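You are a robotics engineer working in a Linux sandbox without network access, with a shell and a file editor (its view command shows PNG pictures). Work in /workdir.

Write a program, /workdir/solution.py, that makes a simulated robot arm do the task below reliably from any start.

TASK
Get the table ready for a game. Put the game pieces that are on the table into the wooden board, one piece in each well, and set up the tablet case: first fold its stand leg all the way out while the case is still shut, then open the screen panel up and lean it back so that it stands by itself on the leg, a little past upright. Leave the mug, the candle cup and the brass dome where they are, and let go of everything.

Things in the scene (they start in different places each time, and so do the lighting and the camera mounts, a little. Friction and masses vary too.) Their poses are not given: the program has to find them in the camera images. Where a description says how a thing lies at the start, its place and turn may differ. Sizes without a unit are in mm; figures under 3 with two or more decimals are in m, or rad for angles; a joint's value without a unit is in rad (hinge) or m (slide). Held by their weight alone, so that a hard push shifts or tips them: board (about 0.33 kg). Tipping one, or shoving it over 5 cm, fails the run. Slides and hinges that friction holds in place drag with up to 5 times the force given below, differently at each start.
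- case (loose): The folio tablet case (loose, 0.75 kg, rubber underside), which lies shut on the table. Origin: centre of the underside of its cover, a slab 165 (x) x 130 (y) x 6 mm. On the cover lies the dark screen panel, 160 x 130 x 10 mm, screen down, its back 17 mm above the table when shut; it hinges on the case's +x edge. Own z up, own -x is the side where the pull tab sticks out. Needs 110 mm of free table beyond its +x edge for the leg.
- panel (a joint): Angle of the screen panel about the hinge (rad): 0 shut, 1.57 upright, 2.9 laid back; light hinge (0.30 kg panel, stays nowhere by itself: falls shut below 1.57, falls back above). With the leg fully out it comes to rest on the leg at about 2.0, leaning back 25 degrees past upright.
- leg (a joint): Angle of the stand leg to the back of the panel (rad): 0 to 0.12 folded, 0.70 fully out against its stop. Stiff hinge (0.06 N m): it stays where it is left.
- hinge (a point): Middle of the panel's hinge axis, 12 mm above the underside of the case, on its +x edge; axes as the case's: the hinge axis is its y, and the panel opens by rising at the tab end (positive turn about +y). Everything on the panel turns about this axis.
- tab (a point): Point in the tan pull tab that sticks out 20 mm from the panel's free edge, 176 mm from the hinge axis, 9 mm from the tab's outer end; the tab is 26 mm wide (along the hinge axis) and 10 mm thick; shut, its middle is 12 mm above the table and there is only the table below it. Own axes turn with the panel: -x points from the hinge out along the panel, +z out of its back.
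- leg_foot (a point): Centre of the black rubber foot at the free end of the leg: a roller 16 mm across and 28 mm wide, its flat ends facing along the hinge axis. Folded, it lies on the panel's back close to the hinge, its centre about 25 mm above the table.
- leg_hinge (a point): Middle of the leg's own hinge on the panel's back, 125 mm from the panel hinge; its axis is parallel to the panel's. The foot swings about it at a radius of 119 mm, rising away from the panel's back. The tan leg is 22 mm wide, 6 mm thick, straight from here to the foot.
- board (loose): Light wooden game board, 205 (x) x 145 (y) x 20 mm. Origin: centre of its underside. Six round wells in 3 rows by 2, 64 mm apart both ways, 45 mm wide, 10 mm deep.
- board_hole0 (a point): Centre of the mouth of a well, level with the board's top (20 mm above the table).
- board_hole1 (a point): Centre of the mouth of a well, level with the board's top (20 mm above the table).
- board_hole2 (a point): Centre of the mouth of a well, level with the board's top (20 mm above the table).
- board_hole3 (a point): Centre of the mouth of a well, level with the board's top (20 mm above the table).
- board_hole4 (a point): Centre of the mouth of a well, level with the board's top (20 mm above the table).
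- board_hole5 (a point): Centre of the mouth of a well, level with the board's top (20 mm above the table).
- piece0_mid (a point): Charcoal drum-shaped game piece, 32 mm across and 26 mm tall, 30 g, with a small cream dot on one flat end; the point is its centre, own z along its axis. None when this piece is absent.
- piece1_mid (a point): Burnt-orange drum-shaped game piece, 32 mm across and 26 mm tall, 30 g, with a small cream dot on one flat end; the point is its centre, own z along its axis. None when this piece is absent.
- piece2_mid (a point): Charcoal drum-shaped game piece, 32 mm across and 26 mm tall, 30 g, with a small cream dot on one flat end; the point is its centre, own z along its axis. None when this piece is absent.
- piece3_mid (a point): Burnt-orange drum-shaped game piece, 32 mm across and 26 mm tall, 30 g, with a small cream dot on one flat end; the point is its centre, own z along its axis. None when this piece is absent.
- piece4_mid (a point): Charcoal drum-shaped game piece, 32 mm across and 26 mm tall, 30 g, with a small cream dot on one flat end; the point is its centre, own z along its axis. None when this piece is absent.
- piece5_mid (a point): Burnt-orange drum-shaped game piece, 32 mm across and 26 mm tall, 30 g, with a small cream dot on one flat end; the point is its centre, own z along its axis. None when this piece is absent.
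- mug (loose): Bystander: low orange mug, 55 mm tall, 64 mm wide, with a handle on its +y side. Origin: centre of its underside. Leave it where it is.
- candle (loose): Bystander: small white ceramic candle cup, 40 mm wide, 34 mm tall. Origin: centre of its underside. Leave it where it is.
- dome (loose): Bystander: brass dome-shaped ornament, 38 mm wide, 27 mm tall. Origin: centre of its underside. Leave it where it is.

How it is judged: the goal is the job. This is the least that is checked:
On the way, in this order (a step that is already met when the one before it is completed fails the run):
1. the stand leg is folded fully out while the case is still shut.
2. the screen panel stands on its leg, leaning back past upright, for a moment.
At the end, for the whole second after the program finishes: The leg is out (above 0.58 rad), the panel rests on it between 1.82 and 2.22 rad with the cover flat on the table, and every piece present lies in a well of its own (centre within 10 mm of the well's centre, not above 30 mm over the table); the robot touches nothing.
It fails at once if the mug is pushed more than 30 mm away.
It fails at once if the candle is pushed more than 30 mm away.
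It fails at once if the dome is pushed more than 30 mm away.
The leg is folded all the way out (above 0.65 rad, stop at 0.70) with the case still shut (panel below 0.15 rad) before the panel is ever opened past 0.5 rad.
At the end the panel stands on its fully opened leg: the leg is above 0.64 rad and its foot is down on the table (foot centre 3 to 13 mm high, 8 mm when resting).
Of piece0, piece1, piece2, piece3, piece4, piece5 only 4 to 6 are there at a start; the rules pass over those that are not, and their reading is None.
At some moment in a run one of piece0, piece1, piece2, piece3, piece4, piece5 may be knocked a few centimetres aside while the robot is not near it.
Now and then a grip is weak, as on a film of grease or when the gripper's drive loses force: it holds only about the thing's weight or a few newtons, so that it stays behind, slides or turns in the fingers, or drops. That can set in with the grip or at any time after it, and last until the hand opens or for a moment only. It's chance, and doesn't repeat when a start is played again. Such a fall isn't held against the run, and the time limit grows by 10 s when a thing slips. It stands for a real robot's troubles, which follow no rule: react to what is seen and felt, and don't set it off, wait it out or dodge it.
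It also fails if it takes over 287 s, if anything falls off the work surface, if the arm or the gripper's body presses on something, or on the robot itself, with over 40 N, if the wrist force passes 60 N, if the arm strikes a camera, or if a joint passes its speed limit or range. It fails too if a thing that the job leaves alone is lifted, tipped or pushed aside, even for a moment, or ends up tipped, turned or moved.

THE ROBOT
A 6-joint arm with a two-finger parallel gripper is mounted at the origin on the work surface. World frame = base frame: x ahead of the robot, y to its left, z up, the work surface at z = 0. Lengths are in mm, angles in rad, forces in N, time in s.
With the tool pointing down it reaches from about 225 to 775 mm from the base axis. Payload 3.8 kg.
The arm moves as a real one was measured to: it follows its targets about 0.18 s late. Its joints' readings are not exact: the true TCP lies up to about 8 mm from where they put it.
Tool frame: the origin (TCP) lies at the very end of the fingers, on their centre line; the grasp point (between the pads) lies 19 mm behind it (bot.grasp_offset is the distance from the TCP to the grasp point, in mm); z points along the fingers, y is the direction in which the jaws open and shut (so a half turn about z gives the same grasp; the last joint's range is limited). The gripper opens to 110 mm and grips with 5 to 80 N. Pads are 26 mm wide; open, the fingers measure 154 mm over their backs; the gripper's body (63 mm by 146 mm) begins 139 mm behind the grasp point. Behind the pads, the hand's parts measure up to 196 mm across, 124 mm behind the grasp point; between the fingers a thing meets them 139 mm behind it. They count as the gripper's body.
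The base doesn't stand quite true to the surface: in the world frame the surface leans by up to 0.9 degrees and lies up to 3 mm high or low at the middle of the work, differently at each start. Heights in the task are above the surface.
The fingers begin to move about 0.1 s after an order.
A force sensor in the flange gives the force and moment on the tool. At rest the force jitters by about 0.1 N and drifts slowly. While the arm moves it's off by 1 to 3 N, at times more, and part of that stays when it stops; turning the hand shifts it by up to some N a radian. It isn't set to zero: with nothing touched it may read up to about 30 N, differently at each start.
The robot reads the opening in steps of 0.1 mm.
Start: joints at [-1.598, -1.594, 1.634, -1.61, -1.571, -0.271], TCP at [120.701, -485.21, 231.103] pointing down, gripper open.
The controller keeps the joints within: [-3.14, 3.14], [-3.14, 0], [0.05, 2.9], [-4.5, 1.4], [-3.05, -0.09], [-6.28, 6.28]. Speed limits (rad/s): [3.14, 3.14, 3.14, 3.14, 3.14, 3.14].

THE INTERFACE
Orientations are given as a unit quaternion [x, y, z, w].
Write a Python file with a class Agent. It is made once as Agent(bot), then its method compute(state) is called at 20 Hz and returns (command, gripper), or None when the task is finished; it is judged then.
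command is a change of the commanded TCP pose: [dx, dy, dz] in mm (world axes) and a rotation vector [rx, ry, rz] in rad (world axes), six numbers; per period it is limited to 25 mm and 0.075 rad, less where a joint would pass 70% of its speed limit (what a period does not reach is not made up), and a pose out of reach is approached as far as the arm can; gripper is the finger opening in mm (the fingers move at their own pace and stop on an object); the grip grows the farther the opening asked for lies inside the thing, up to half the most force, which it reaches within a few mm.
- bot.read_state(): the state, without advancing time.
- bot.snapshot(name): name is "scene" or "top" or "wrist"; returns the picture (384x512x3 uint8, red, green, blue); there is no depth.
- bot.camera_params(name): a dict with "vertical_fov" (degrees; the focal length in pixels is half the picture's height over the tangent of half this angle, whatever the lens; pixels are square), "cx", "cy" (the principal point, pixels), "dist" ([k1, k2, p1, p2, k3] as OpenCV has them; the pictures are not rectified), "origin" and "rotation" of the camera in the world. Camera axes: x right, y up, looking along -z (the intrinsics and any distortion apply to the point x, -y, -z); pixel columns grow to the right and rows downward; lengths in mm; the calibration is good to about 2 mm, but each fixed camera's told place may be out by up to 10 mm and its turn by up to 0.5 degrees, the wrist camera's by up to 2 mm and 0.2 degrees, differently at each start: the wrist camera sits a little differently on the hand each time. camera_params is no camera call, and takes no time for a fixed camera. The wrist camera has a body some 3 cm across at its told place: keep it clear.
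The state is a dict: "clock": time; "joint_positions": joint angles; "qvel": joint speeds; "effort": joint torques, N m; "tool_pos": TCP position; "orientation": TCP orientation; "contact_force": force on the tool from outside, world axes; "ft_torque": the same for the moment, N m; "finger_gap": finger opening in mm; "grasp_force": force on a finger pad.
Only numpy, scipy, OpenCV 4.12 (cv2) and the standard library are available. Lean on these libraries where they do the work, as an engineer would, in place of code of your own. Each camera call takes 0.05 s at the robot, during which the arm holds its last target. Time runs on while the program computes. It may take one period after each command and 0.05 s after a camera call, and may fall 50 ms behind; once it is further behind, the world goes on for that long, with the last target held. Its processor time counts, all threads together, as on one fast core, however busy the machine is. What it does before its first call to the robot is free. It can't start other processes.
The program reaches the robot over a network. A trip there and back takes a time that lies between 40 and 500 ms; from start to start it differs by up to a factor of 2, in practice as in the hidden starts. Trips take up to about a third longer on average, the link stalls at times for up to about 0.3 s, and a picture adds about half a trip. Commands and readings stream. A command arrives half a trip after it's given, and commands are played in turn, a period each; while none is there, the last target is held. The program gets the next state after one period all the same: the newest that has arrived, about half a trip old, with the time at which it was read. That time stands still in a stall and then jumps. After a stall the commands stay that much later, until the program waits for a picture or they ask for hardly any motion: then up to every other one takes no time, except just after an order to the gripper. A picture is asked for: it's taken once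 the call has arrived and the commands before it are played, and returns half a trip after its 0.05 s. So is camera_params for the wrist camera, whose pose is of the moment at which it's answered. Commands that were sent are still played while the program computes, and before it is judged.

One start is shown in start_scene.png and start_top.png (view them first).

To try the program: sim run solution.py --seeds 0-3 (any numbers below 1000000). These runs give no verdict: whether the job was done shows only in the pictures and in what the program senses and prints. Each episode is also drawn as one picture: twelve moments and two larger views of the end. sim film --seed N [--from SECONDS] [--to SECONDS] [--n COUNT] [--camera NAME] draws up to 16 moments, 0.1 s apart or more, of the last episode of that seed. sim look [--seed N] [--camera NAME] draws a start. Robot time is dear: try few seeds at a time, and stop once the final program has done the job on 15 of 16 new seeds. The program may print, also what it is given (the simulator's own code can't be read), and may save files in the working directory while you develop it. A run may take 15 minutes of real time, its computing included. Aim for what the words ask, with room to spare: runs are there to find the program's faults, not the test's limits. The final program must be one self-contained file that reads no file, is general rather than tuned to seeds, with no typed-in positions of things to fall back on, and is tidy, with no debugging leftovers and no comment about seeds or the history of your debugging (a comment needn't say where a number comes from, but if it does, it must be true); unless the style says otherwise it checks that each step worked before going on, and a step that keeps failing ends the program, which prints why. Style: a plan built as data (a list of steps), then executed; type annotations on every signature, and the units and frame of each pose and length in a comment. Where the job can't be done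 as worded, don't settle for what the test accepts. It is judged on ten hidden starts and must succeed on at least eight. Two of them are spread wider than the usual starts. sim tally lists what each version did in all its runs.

View /workdir/start_scene.png

View /workdir/start_top.png

```bash
cd /workdir; ls -la; sim --help; sim run --help; sim look --help; sim film --help; nproc; python3 -c "import cv2,scipy,numpy,sys;print(sys.version,cv2.__version__,scipy.__version__,numpy.__version__)"
```

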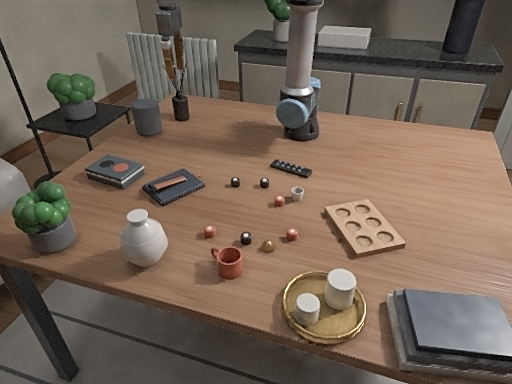

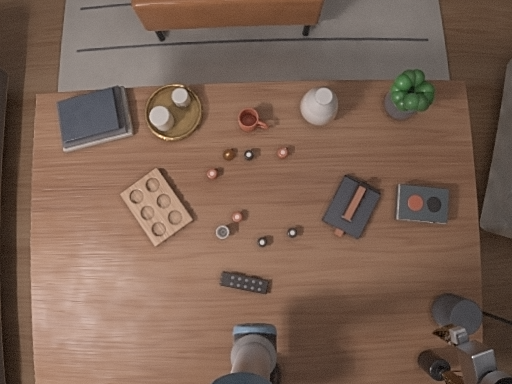

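```text
total 576
drwxr-xr-x  3 agent agent   4096 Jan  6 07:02 .
drwxr-xr-x 23 root  root    4096 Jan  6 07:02 ..
drwxr-xr-x  2 agent agent   4096 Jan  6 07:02 pics
-rw-r--r--  1 agent agent 291798 Jan  1  1970 start_scene.png
-rw-r--r--  1 agent agent 279162 Jan  1  1970 start_top.png
usage: sim [-h] {run,look,film,tally} ...

positional arguments:
  {run,look,film,tally}

options:
  -h, --help            show this help message and exit
usage: sim run [-h] [--seeds SEEDS] [--film] program

positional arguments:
  program

options:
  -h, --help     show this help message and exit
  --seeds SEEDS
  --film
usage: sim look [-h] [--seed SEED] [--camera CAMERA]

options:
  -h, --help       show this help message and exit
  --seed SEED
  --camera CAMERA
usage: sim film [-h] [--seed SEED] [--from START] [--to STOP] [--n N]
                [--camera CAMERA]

options:
  -h, --help       show this help message and exit
  --seed SEED
  --from START
  --to STOP
  --n N
  --camera CAMERA
4
3.13.15 (main, Aug  5 2026, 12:25:43) [GCC 15.3.0] 4.12.0 1.16.1 2.3.5
```

```bash
cd /workdir; sim tally; for s in 1 2 3 4 5 6; do sim look --seed $s --camera top; done; sim look --seed 1 --camera wrist; ls pics
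```

```text
no runs yet
picture: /workdir/pics/look_1.png
picture: /workdir/pics/look_2.png
picture: /workdir/pics/look_3.png
picture: /workdir/pics/look_4.png
picture: /workdir/pics/look_5.png
picture: /workdir/pics/look_6.png
picture: /workdir/pics/look_7.png
look_1.png
look_2.png
look_3.png
look_4.png
look_5.png
look_6.png
look_7.png
```

```bash
cd /workdir; python3 -c "
import cv2,numpy as np
im=[cv2.imread(f'pics/look_{i}.png') for i in range(1,8)]
print([i.shape for i in im])
im=[cv2.resize(i,(512,384)) for i in im]; im+=[im[0]*0]*2
cv2.imwrite('m.png',np.vstack([np.hstack(im[i*3:i*3+3]) for i in range(3)]))
a=cv2.imread('start_top.png');cv2.imwrite('z.png',cv2.resize(a[90:310,100:460],None,fx=4,fy=4,interpolation=cv2.INTER_CUBIC))
"
```

View /workdir/m.png

View /workdir/z.png

```text
[(384, 512, 3), (384, 512, 3), (384, 512, 3), (384, 512, 3), (384, 512, 3), (384, 512, 3), (384, 512, 3)]
```

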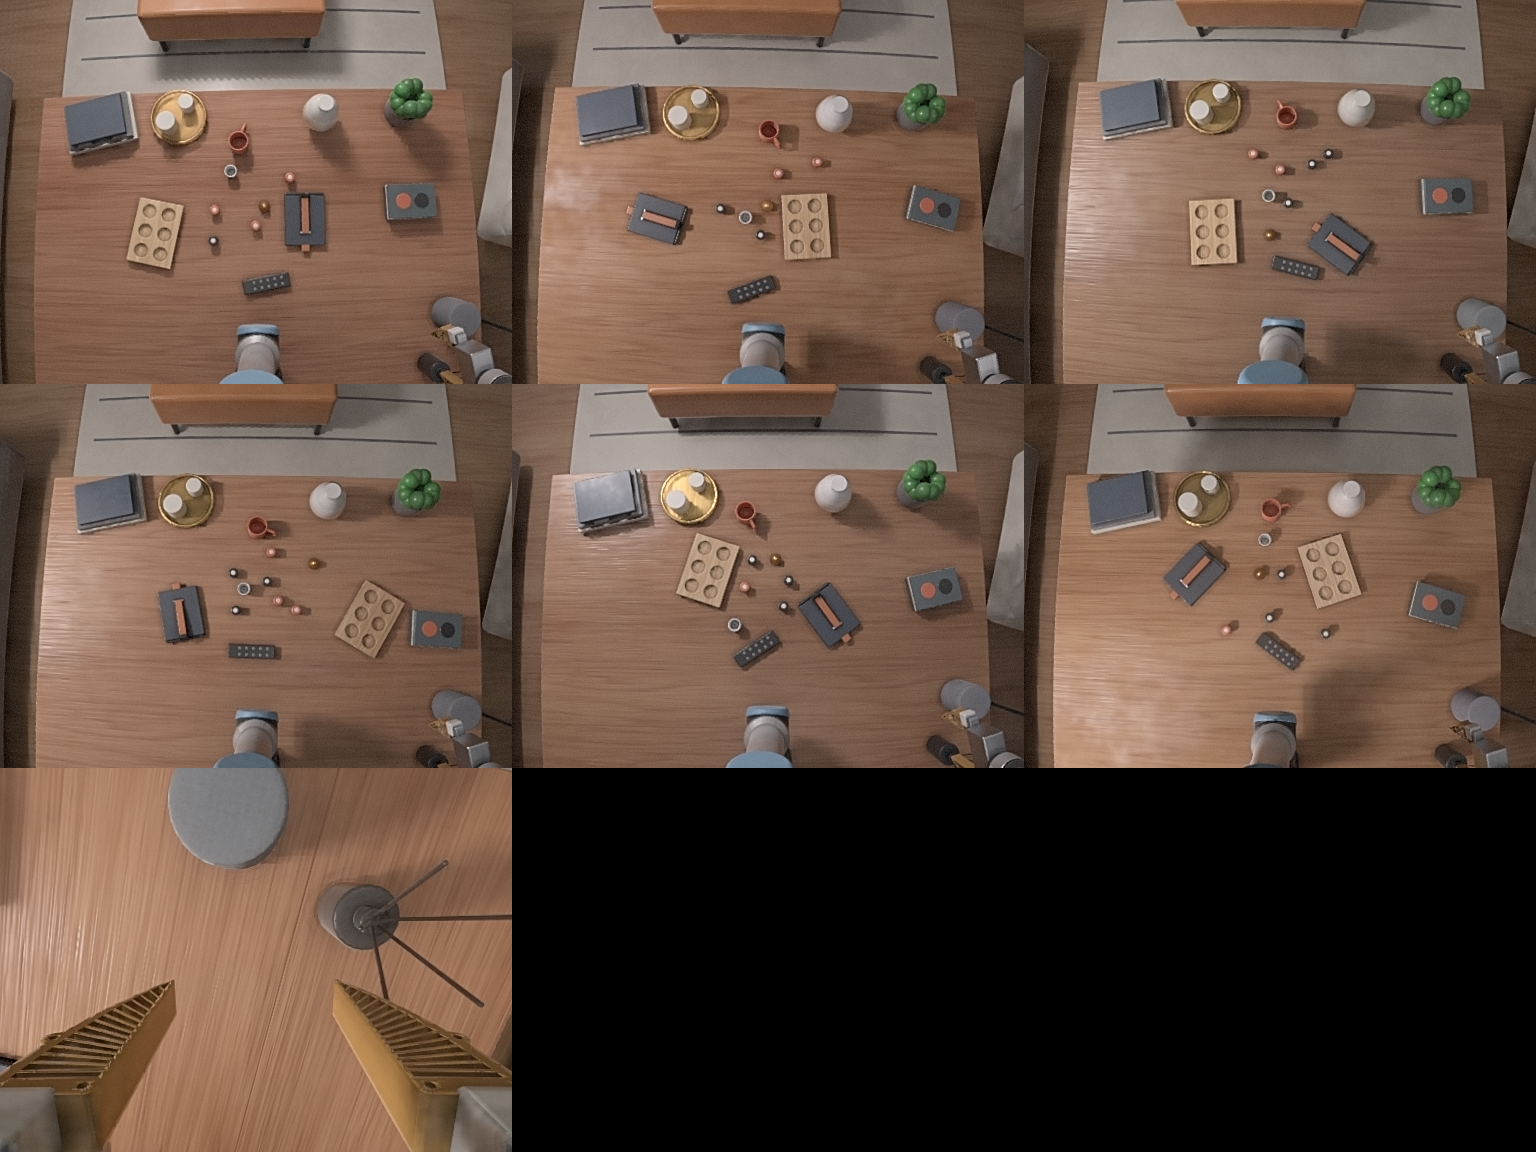

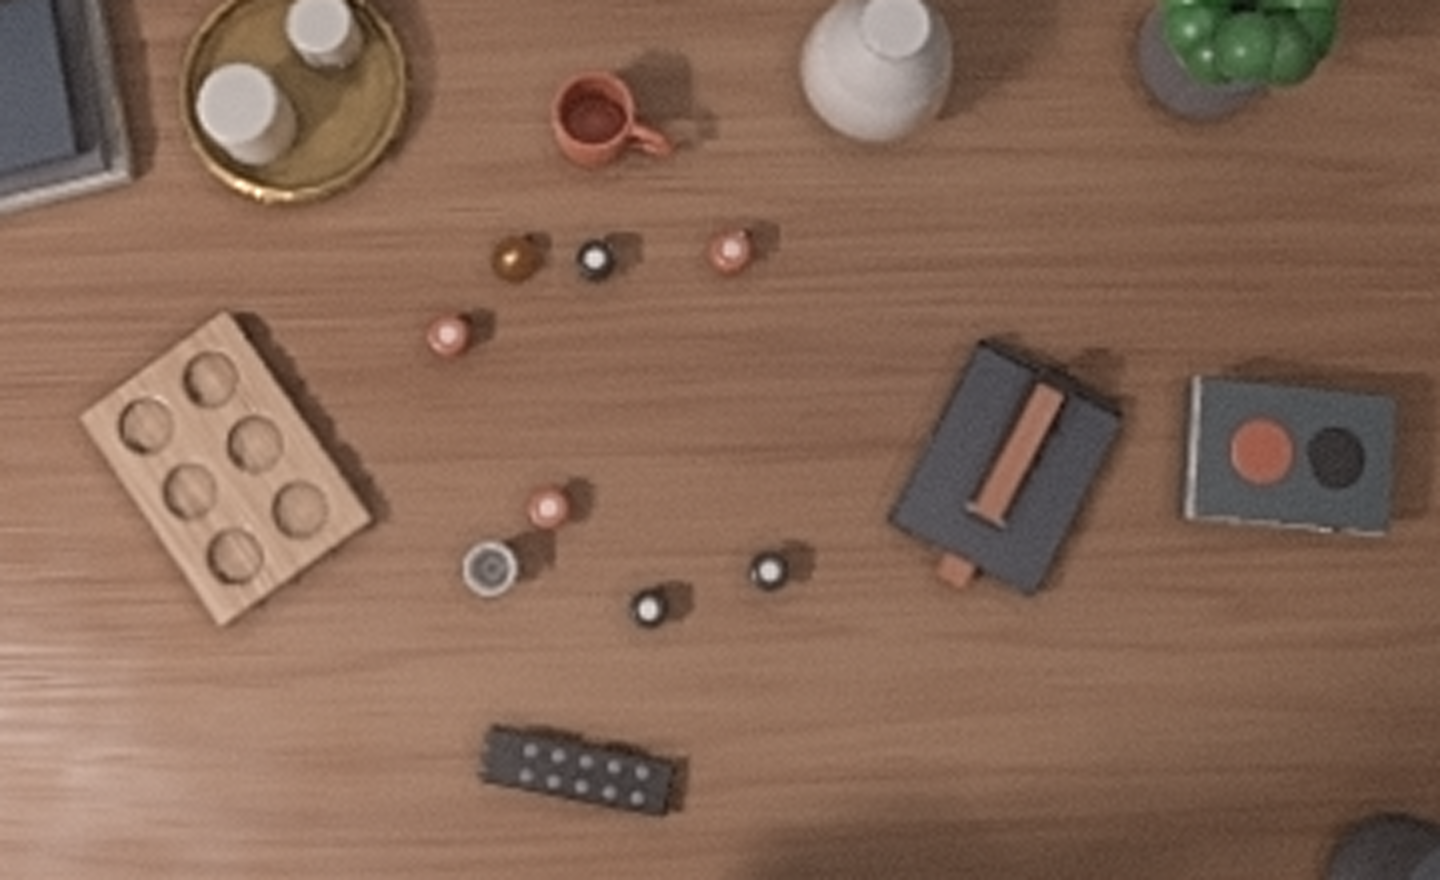

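```bash
cd /workdir; mkdir -p looks data; time (for s in $(seq 0 39); do f=$(sim look --seed $s --camera top | awk '{print $2}'); mv $f looks/top_$s.png; done)
python3 -c "
import cv2,numpy as np
for k in range(2):
  im=[cv2.imread(f'looks/top_{i}.png')[80:330,70:460] for i in range(k*20,k*20+20)]
  cv2.imwrite(f'm{k}.png',np.vstack([np.hstack(im[i*4:i*4+4]) for i in range(5)]))
"
cat > probe0.py <<'E'
import numpy as np, cv2, pickle
class Agent:
    def __init__(s,bot):
        s.bot=bot; s.n=0
    def compute(s,st):
        if s.n==0:
            print(st)
            for c in ['top','scene','wrist']:
                print(c,s.bot.camera_params(c)); print(s.bot.read_state()['clock'])
        s.n+=1
        if s.n>3: return None
        return [0]*6,110
E
sim run probe0.py --seeds 0
```

View /workdir/m0.png

View /workdir/m1.png

```text
seed 0: ran (1.62 s)
  peaks (forces smoothed over 0.04 s; joint_speed as a share of its limit): {'wrist_N': 0.04, 'joint_speed': 0.0}
  printed:
    {'clock': 0.0, 'joint_positions': array([-1.598328, -1.594308,  1.633848, -1.610292, -1.5708  , -0.271368]), 'qvel': array([ 0.00010237, -0.00050386, -0.00038859, -0.00010245, -0.0002006 ,
            0.00016207]), 'effort': array([-7.58372696e-02, -2.29144134e+01, -2.46002552e+01, -2.90720466e+00,
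            1.00825287e-03,  2.19651653e-02]), 'tool_pos': array([ 120.68799232, -485.19313942,  231.08246174]), 'orientation': array([ 6.15862307e-01,  7.87853805e-01,  1.67398154e-05, -1.46413071e-05]), 'contact_force': array([  3.5522732 ,   6.0649992 , -10.11023478]), 'ft_torque': array([ 0.20460522, -0.21808003, -0.05835074]), 'grasp_force': 0.0, 'finger_gap': 110.473}
    top {'vertical_fov': 54.389161954740366, 'cx': 259.61431196375423, 'cy': 193.31476351815678, 'dist': array([-0.12341108,  0.        ,  0.        ,  0.        ,  0.        ]), 'origin': array([ 451.31168338,  -29.75681586, 1192.70540346]), 'rotation': array([-0.04296871,  0.03868301,  0.70964354, -0.7021847 ])}
    0.0
    scene {'vertical_fov': 53.94775937265839, 'cx': 256.6578035255378, 'cy': 191.9965751756731, 'dist': array([0.03610538, 0.        , 0.        , 0.        , 0.        ]), 'origin': array([1407.83402197,  262.78662282,  771.96874219]), 'rotation': array([0.25780742, 0.34446658, 0.73535153, 0.52358021])}
    0.0
    wrist {'vertical_fov': 59.50290527460206, 'cx': 252.4497960966435, 'cy': 190.70286380173093, 'dist': array([0.02810733, 0.        , 0.        , 0.        , 0.        ]), 'origin': array([ 146.10335955, -565.47474107,  451.95209338]), 'rotation': array([ 0.01552275, -0.12532562,  0.98462577, -0.12068403])}
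    0.0583
seed 0 drawn, picture: /workdir/pics/film_1_0.png
1 run

real	1m2.773s
user	0m1.406s
sys	0m0.361s
```

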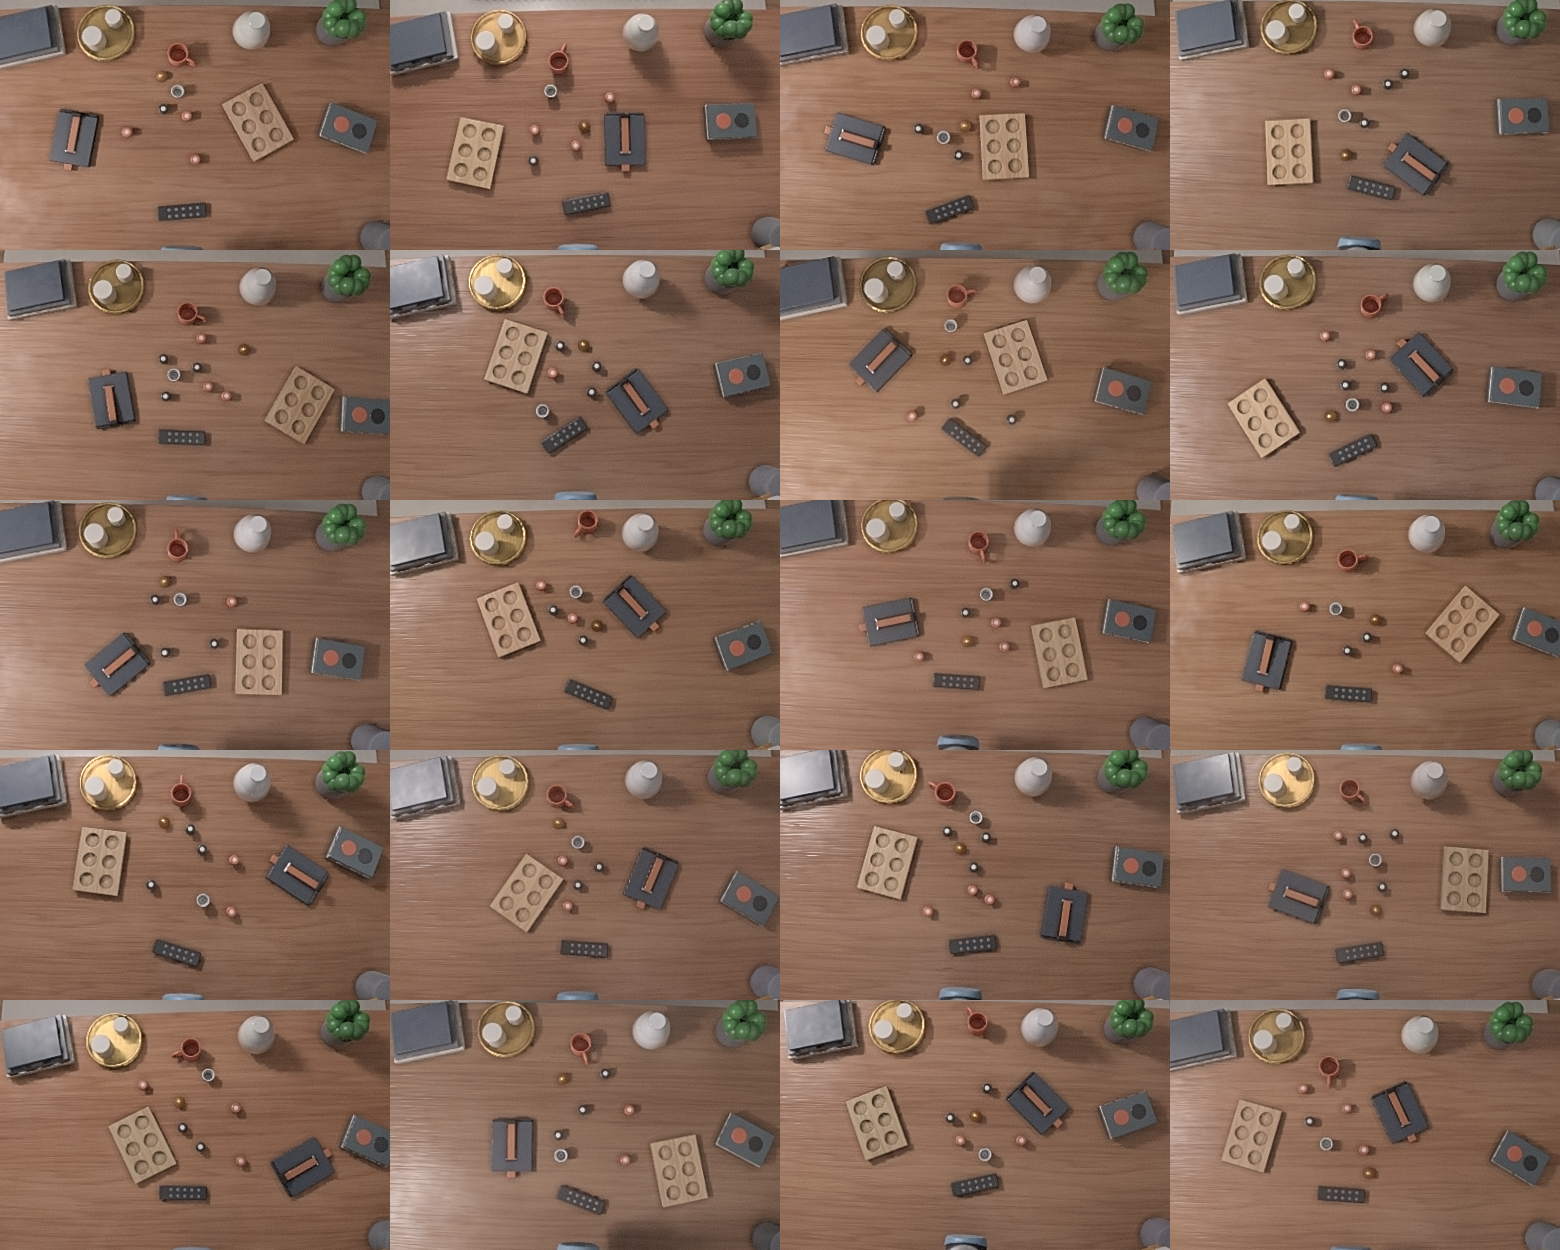

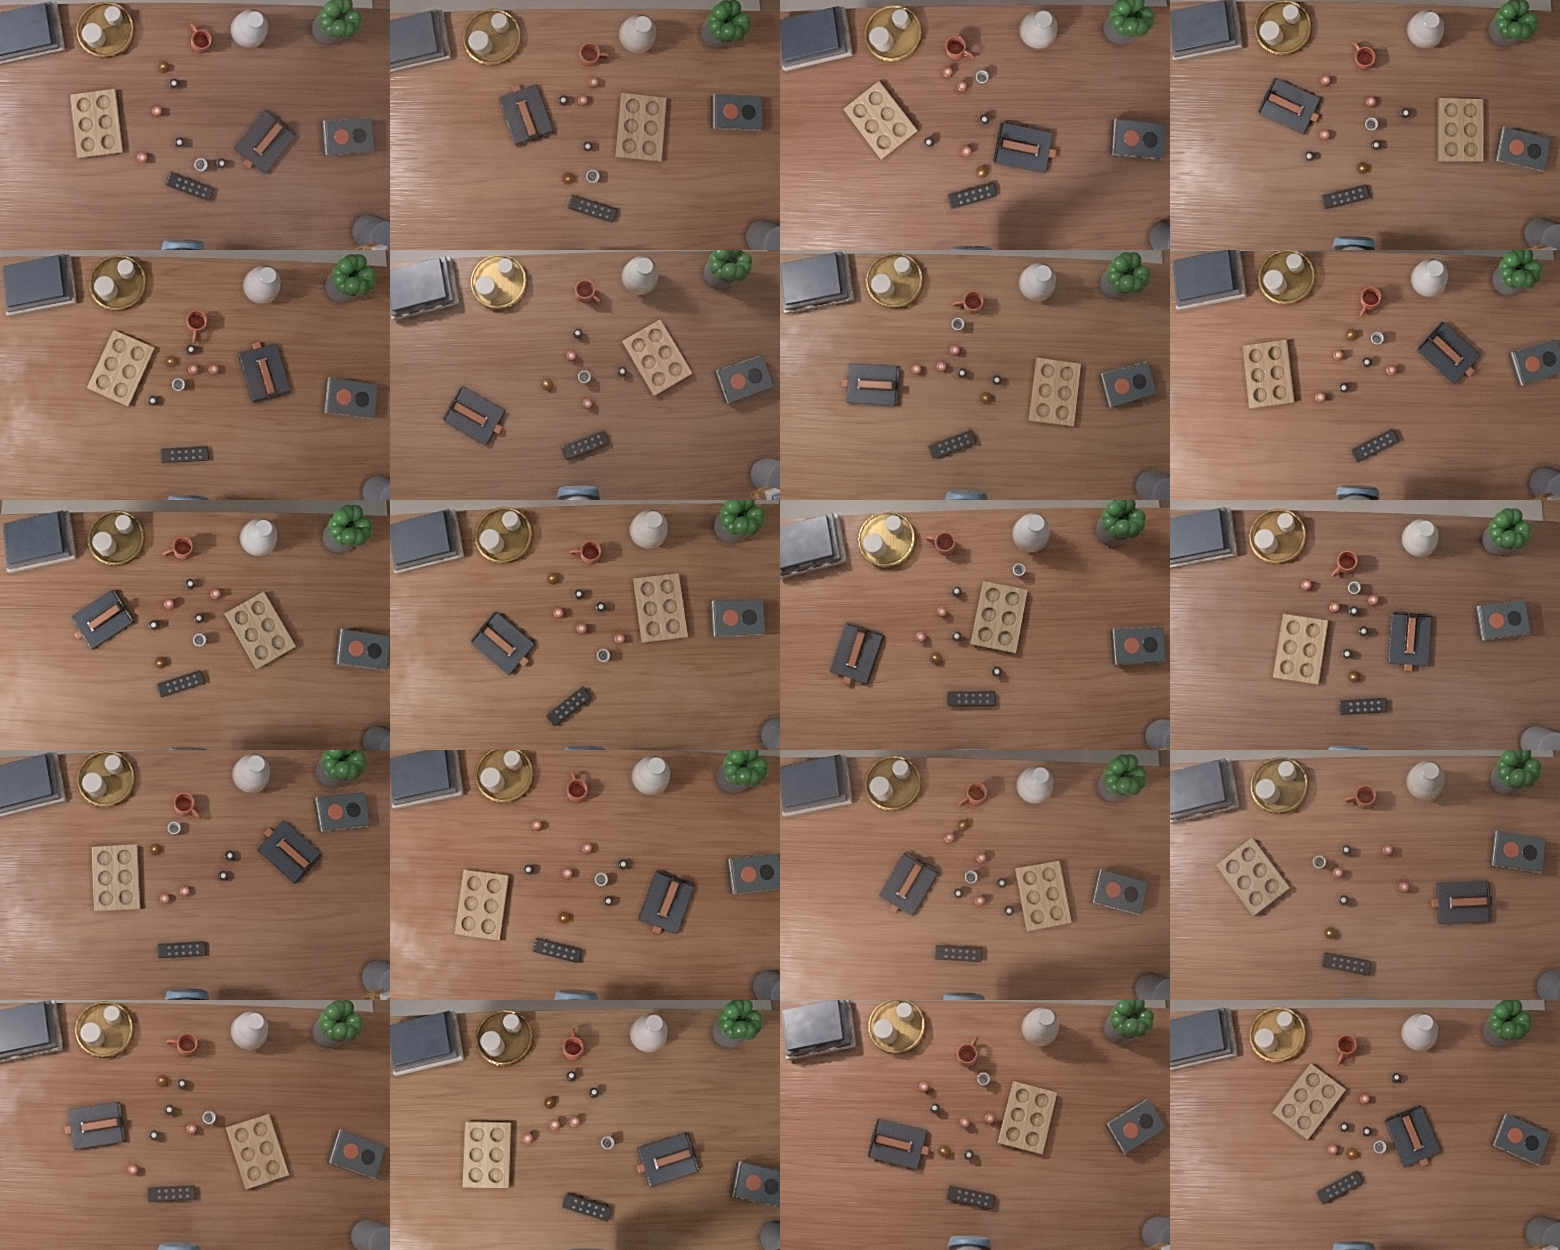

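```bash
cd /workdir; cat > dev_top.py <<'E'
import numpy as np, cv2
from scipy.spatial.transform import Rotation as R
P={'vertical_fov': 54.389161954740366, 'cx': 259.61431196375423, 'cy': 193.31476351815678, 'dist': np.array([-0.12341108,0,0,0,0]), 'origin': np.array([ 451.31168338,  -29.75681586, 1192.70540346]), 'rotation': np.array([-0.04296871,  0.03868301,  0.70964354, -0.7021847 ])}
def proj(p):
    c=(p-P['origin'])@R.from_quat(P['rotation']).as_matrix()*[1,-1,-1]
    f=192/np.tan(np.radians(P['vertical_fov'])/2)
    u=c[...,:2]/c[...,2:]; u=u*(1+P['dist'][0]*(u**2).sum(-1,keepdims=True))
    return u*f+[P['cx'],P['cy']]
def ortho(im,z,s=2.5):
    X,Y=np.meshgrid(np.arange(150,860,s),np.arange(-650,650,s),indexing='ij')
    uv=proj(np.dstack([X,Y,X*0+z])).astype('f')
    return cv2.remap(im,uv,None,cv2.INTER_CUBIC)
if __name__=='__main__':
  rows=[]
  for s in [0,5,14,25,37]:
    o=ortho(cv2.imread(f'looks/top_{s}.png')[...,::-1].copy(),20)
    f=np.log(cv2.GaussianBlur(o.astype('f'),(0,0),.7)+4)
    a=f[...,0]-f[...,1]; b=f[...,1]-f[...,2]
    g=lambda x:np.dstack([np.clip(x,0,255).astype('u1')]*3)
    rows.append(np.hstack([o[...,::-1],g(a*300+20),g(b*400+40)]))
  cv2.imwrite('m.png',np.vstack(rows))
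E
python3 dev_top.py
```

View /workdir/m.png

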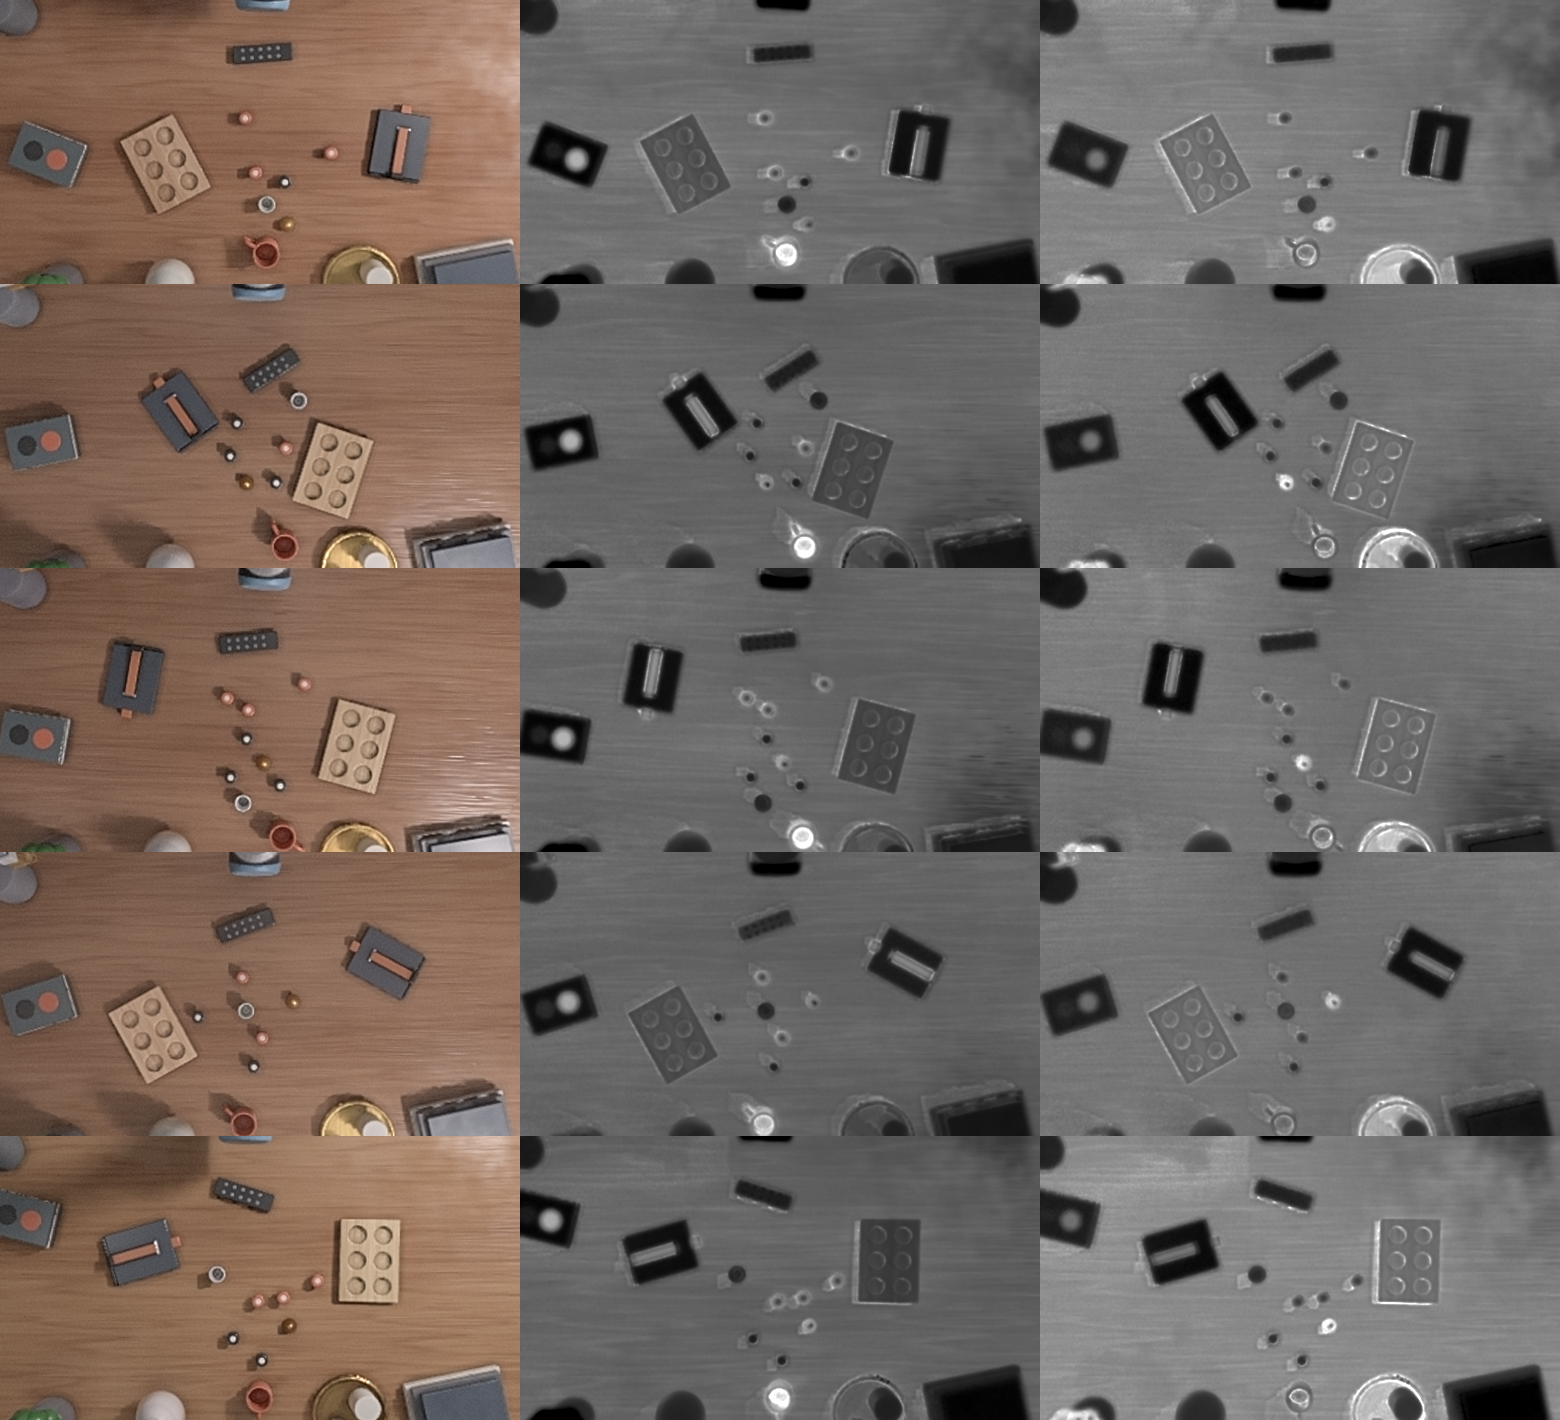

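```bash
cd /workdir; cat > dev2.py <<'E'
from dev_top import *
import time
S=4.0
def feats(o):
    f=np.log(o.astype('f')+4); return f[...,0]-f[...,1], f[...,1]-f[...,2], f[...,1]
def search(img,paint,half,yaws):
    n=int(half/S); g=np.arange(-n,n+1)*S; X,Y=np.meshgrid(g,g,indexing='ij'); best=(-9,)
    for a in yaws:
        c,s=np.cos(a),np.sin(a); t,m=paint(c*X+s*Y,-s*X+c*Y)
        m=m.astype('f'); t=t.astype('f'); t=(t-(t*m).sum()/m.sum())*m; t/=np.linalg.norm(t)
        num=cv2.filter2D(img,-1,t); N=m.sum()
        var=cv2.filter2D(img*img,-1,m)-cv2.filter2D(img,-1,m)**2/N
        sc=num/np.sqrt(var+N*0.02**2)
        i,j=np.unravel_index(sc.argmax(),sc.shape)
        if sc[i,j]>best[0]: best=(sc[i,j],150+i*S,-650+j*S,a)
    return best
def pcase(x,y):
    body=(abs(x)<82)&(abs(y)<65); leg=(x>-46)&(x<66)&(abs(y)<11)
    return ~body|leg,(abs(x)<98)&(abs(y)<80)
def pboard(x,y):
    return (abs(x)<102)&(abs(y)<72),(abs(x)<120)&(abs(y)<90)
def coarse(im):
    o=ortho(im,20,S); a,b,l=feats(o)
    return search(a+b,pcase,128,np.radians(np.arange(0,360,6))),search(b-a,pboard,150,np.radians(np.arange(0,180,5)))
if __name__=='__main__':
  ims=[]
  for s in range(40):
    im=cv2.imread(f'looks/top_{s}.png')[...,::-1].copy(); t=time.process_time()
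    c,b=coarse(im); print(s,np.round(c,2),np.round(b,2),time.process_time()-t)
    v=im[...,::-1].copy()
    for r,L in((c,100),(b,100)):
        p=proj(np.array([[r[1],r[2],20],[r[1]-L*np.cos(r[3]),r[2]-L*np.sin(r[3]),20]])).astype(int)
        cv2.line(v,p[0],p[1],(0,255,0),1)
    ims.append(v[120:300,100:400])
  cv2.imwrite('m.png',np.vstack([np.hstack(ims[i*5:i*5+5]) for i in range(8)]))
E
python3 dev2.py
```

View /workdir/m.png

```text
0 [  0.79 514.   346.     6.07] [ 6.00e-01  5.54e+02 -2.42e+02  5.20e-01] 1.106641127
1 [   0.79  506.   -162.      6.18] [  0.81 462.   306.     2.97] 1.034478064
2 [  0.83 510.   346.     4.4 ] [ 6.80e-01  4.82e+02 -1.34e+02  9.00e-02] 1.3590873959999996
3 [   0.79  426.   -194.      4.08] [6.90e-01 4.70e+02 1.94e+02 9.00e-02] 1.4481257760000004
4 [  0.77 478.   226.     3.35] [   0.75  454.   -374.      2.62] 1.2434141580000002
5 [   0.82  470.   -198.      0.63] [  0.66 610.   182.     2.79] 1.012469554
6 [  0.82 602.   266.     5.55] [5.60e-01 8.58e+02 2.18e+02 0.00e+00] 1.0129925560000004
7 [   0.78  582.   -218.      3.87] [  0.65 418.   278.     0.52] 1.0838452870000008
8 [  0.8  430.   206.     5.34] [   0.74  434.   -238.      3.05] 0.990995216
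9 [   0.8   610.   -194.      0.73] [5.90e-01 5.70e+02 1.98e+02 3.50e-01] 1.0496866439999994
10 [  0.83 566.   230.     4.92] [ 8.20e-01  4.62e+02 -3.06e+02  1.70e-01] 1.0320703840000007
11 [  0.76 446.   270.     6.07] [   0.56  550.   -358.      2.44] 1.0408206579999995
12 [   0.83  546.   -366.      4.08] [  0.62 594.   258.     2.97] 1.0287964969999983
13 [   0.8   538.   -246.      5.86] [  0.81 498.   146.     2.53] 1.069664702999999
14 [   0.77  426.   -318.      2.93] [  0.75 594.   234.     2.88] 0.9944204259999978
15 [  0.81 486.   170.     4.4 ] [   0.8   530.   -358.      3.05] 1.0151155420000002
16 [   0.79  414.   -378.      2.09] [8.30e-01 4.90e+02 1.26e+02 4.40e-01] 1.022061426999997
17 [  0.79 490.   190.     0.  ] [ 7.20e-01  4.06e+02 -3.38e+02  1.70e-01] 1.0327372920000002
18 [   0.81  622.   -238.      0.73] [7.70e-01 5.58e+02 2.70e+02 3.50e-01] 1.1151275980000008
19 [ 8.0e-01  5.9e+02 -1.5e+02  4.2e-01] [  0.72 522.   322.     2.88] 1.097615116
20 [   0.79  498.   -258.      5.55] [8.20e-01 5.62e+02 2.74e+02 9.00e-02] 1.0063765909999987
21 [  0.81 586.   146.     3.46] [   0.77  546.   -218.      3.05] 1.0487219799999998
22 [   0.8   478.   -190.      1.36] [  0.82 570.   262.     0.7 ] 1.0385618539999975
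23 [  0.77 618.   202.     1.15] [   0.82  534.   -346.      3.05] 1.001120849000003
24 [   0.8   558.   -258.      3.35] [  0.62 578.   186.     2.71] 0.8898758579999999
25 [  0.79 430.   314.     1.05] [ 6.60e-01  6.06e+02 -2.70e+02  5.20e-01] 0.9264076450000012
26 [  0.83 522.   286.     4.61] [   0.7   494.   -294.      2.97] 0.8589756289999997
27 [   0.8   622.   -306.      0.84] [7.40e-01 5.58e+02 2.66e+02 1.70e-01] 0.9138073340000012
28 [  0.81 570.   258.     5.24] [ 7.70e-01  5.34e+02 -2.50e+02  5.20e-01] 0.8643472970000019
29 [  0.82 498.   222.     0.84] [5.30e-01 8.54e+02 1.94e+02 2.97e+00] 0.8936658510000015
30 [  0.82 466.   338.     5.97] [   0.74  570.   -118.      2.97] 0.9269982030000037
31 [   0.76  506.   -178.      6.18] [  0.82 478.   162.     2.97] 0.8787301070000026
32 [   0.8   622.   -342.      3.98] [8.00e-01 5.46e+02 2.10e+02 9.00e-02] 0.8815236159999955
33 [   0.82  462.   -294.      5.86] [  0.67 462.   282.     2.97] 0.8491907069999982
34 [  0.83 526.   170.     5.76] [ 8.10e-01  4.86e+02 -2.54e+02  1.70e-01] 0.8621122819999982
35 [   0.78  462.   -350.      4.82] [  0.76 550.   318.     0.7 ] 0.8804271189999966
36 [  0.84 554.   274.     4.82] [ 7.30e-01  4.66e+02 -2.38e+02  2.60e-01] 0.8720599520000007
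37 [   0.84  442.   -302.      5.03] [  0.48 446.   286.     0.  ] 0.870436103000003
38 [  0.8  494.   206.     1.36] [   0.77  570.   -206.      2.88] 0.9147783100000026
39 [ 7.80e-01  5.14e+02 -1.90e+02  4.20e-01] [  0.77 630.   134.     2.44] 0.8869654749999967
```

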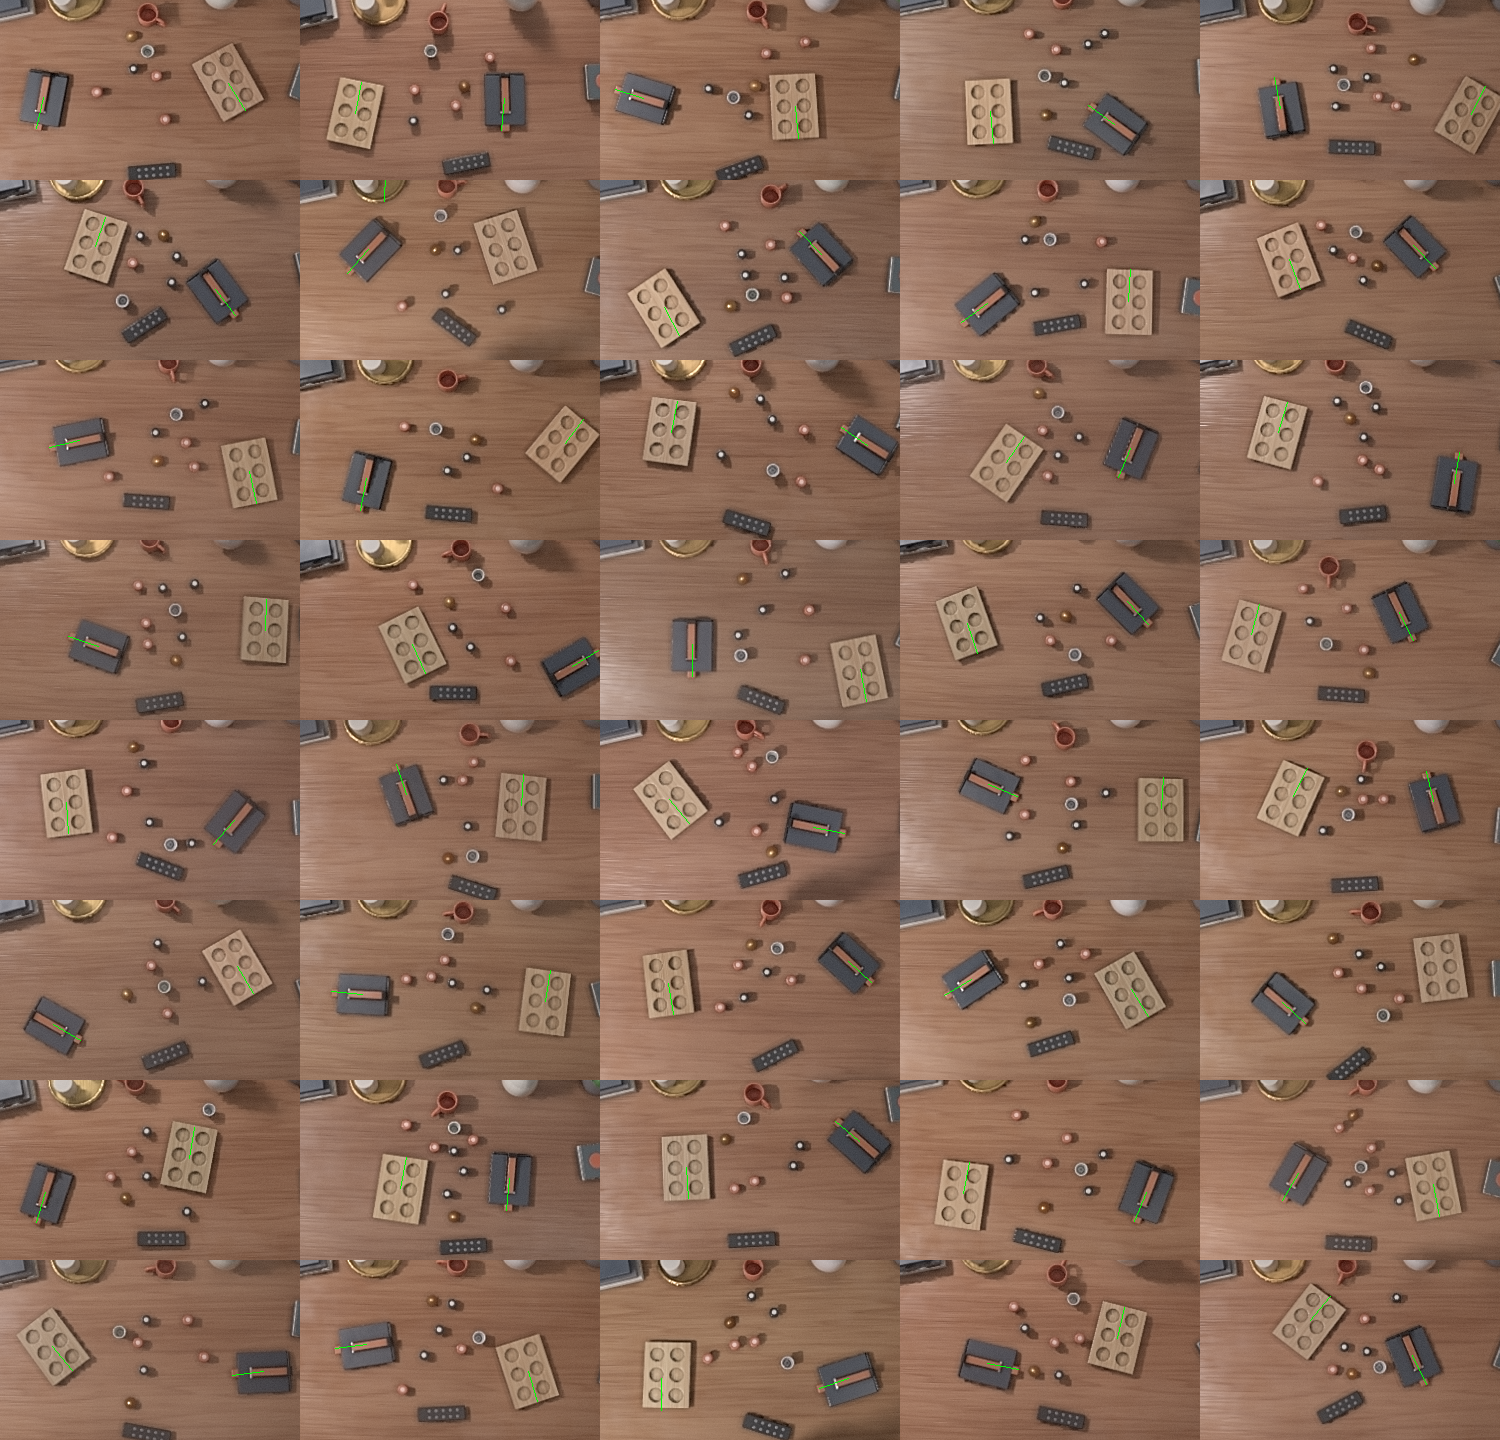

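```bash
cd /workdir; python3 - <<'E'
a=open('dev_top.py').read().split("if __name__")[0]
b=open('dev2.py').read().split("if __name__")[0].replace("from dev_top import *","")
b=b.replace("search(b-a,","search(b-a+0.25*l,")
c='''
import pickle
def down(yaw): return R.from_euler('z',yaw)*R.from_euler('x',np.pi)
class Agent:
    def __init__(s,bot):
        s.bot=bot; s.g=s.run(); s.grip=110; s.log=[]; s.pics=[]
    def compute(s,st):
        s.st=st
        try: c=next(s.g)
        except StopIteration:
            pickle.dump((s.log,s.pics),open('data/probe_%d.pkl'%int(P['origin'][0]*10),'wb')); return None
        s.log.append((st,s.p.copy(),s.yaw,s.grip)); return c,s.grip
    def move(s,p,yaw,v=250):
        p=np.array(p,float); dy=(yaw-s.yaw+np.pi)%(2*np.pi)-np.pi; d=p-s.p
        n=int(max(np.linalg.norm(d)/v,abs(dy)/0.9)*1.5*20)+4
        u=np.linspace(0,1,n+1); u=u*u*(3-2*u)
        for k in np.diff(u):
            s.p=s.p+d*k; s.yaw+=dy*k; yield np.r_[d*k,0,0,dy*k]
    def hold(s,n):
        for _ in range(n): yield np.zeros(6)
    def snap(s,tag):
        yield from s.hold(12)
        t0=s.bot.read_state()['clock']
        im=s.bot.snapshot('wrist'); t1=s.bot.read_state()['clock']; p=s.bot.camera_params('wrist'); st=s.bot.read_state()
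        s.pics.append((tag,im,p,st,s.p.copy(),s.yaw)); print(tag,t0,t1,st['clock'],np.round(st['tool_pos']-s.p,2),np.round(st['contact_force'],1),st['finger_gap'])
    def run(s):
        s.p=s.st['tool_pos'].copy(); m=R.from_quat(s.st['orientation']).as_matrix(); s.yaw=np.arctan2(m[1,0],m[0,0])
        P.update(s.bot.camera_params('top')); im=s.bot.snapshot('top'); s.pics.append(('top',im,dict(P)))
        s.pics.append(('scene',s.bot.snapshot('scene'),s.bot.camera_params('scene')))
        c,b=coarse(im); print(c,b)
        yield from s.move(s.p+[0,0,40],s.yaw)
        yield from s.move([450,-150,250],np.pi/2)
        yield from s.move([b[1],b[2],90],b[3]); yield from s.snap('board')
        yield from s.move([b[1],b[2],90],b[3]+np.pi/2); yield from s.snap('board')
        yield from s.move([b[1],b[2],90],b[3]+np.pi); yield from s.snap('board')
        yield from s.move([520,0,120],np.pi/2); yield from s.snap('mid')
        s.grip=50
        yield from s.move([560,0,70],np.pi/2); yield from s.snap('mid')
        yield from s.move([c[1],c[2],90],c[3]); s.grip=110; yield from s.hold(10); yield from s.snap('case')
        ex=np.array([np.cos(c[3]),np.sin(c[3]),0]); ey=np.array([-ex[1],ex[0],0]); o=np.array([c[1],c[2],0])
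        yield from s.move(o+70*ex+[0,0,70],c[3]); yield from s.snap('case')
        yield from s.move(o-90*ex+[0,0,70],c[3]); yield from s.snap('case')
        yield from s.move(o+[0,0,90],c[3]+np.pi/2); yield from s.snap('case')
        yield from s.move(o+[0,0,90],c[3]+np.pi-0.01); yield from s.snap('case')
        s.grip=0
        yield from s.move(o+40*ey+[0,0,36],c[3]+np.pi); yield from s.hold(10); yield from s.snap('closed')
        f0=s.st['contact_force'].copy()
        while s.st['contact_force'][2]-f0[2]<4 and s.p[2]>0:
            s.p=s.p-[0,0,.2]; yield np.array([0,0,-.2,0,0,0])
        yield from s.hold(10)
        print('touch',s.p,s.st['tool_pos'],s.st['contact_force']-f0)
        yield from s.move(s.p+[0,0,50],s.yaw)
'''
open('probe1.py','w').write(a+b+c)
E
sim run probe1.py --seeds 5; ls data
```

```text
seed 5: ran (45.39 s, 0.92 s of it while the program computed)
  peaks (forces smoothed over 0.04 s; joint_speed as a share of its limit): {'wrist_N': 14.88, 'joint_speed': 0.32}
  printed:
    (np.float32(0.8118902), np.float64(454.0), np.float64(-198.0), np.float64(0.6283185307179586)) (np.float32(0.8051072), np.float64(602.0), np.float64(182.0), np.float64(2.792526803190927))
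    board 7.9833 8.3 8.4 [-0.02  0.02 -0.02] [-0.  -8.7 -1.5] 109.989
    board 11.7667 12.0333 12.15 [-0.03  0.03  0.02] [  0.9 -10.9  -0.9] 109.989
    board 15.55 15.8 15.9167 [-0.02  0.02  0.01] [ 3.2 -9.9 -1.7] 109.989
    mid 19.8417 20.1167 20.2167 [-0.03  0.01 -0.01] [ 3.  -7.  -0.6] 109.989
    mid 21.3417 21.6167 21.725 [-0.03  0.03 -0.01] [ 2.4 -7.5 -0.7] 49.973000000000006
    case 24.575 24.8 24.9167 [-0.02 -0.01  0.01] [ 3.1 -8.1 -1.7] 109.989
    case 26.1083 26.3583 26.4583 [-0.03  0.01 -0.01] [ 3.6 -8.1 -1.3] 109.989
    case 28.2167 28.4583 28.5667 [-0.01 -0.01 -0.01] [ 3.9 -7.6 -1.8] 109.989
    case 31.9667 32.1833 32.3 [-0.03  0.01 -0.03] [ 0.4 -8.5 -1.3] 109.989
    case 35.7333 35.9583 36.1 [ 77.76 308.38   0.8 ] [ 0.4 -8.6 -1.5] 109.989
    closed 37.7833 38.075 38.1917 [ 77.75 308.38   0.77] [-0.2 -8.9 -1.1] 0.484
    touch [ 430.48858991 -165.63932023   17.        ] [508.84984911 142.61777857  18.80623596] [-3.84021801  0.21963988 13.72374758]
seed 5 drawn, picture: /workdir/pics/film_2_5.png
1 run
probe_4418.pkl
```

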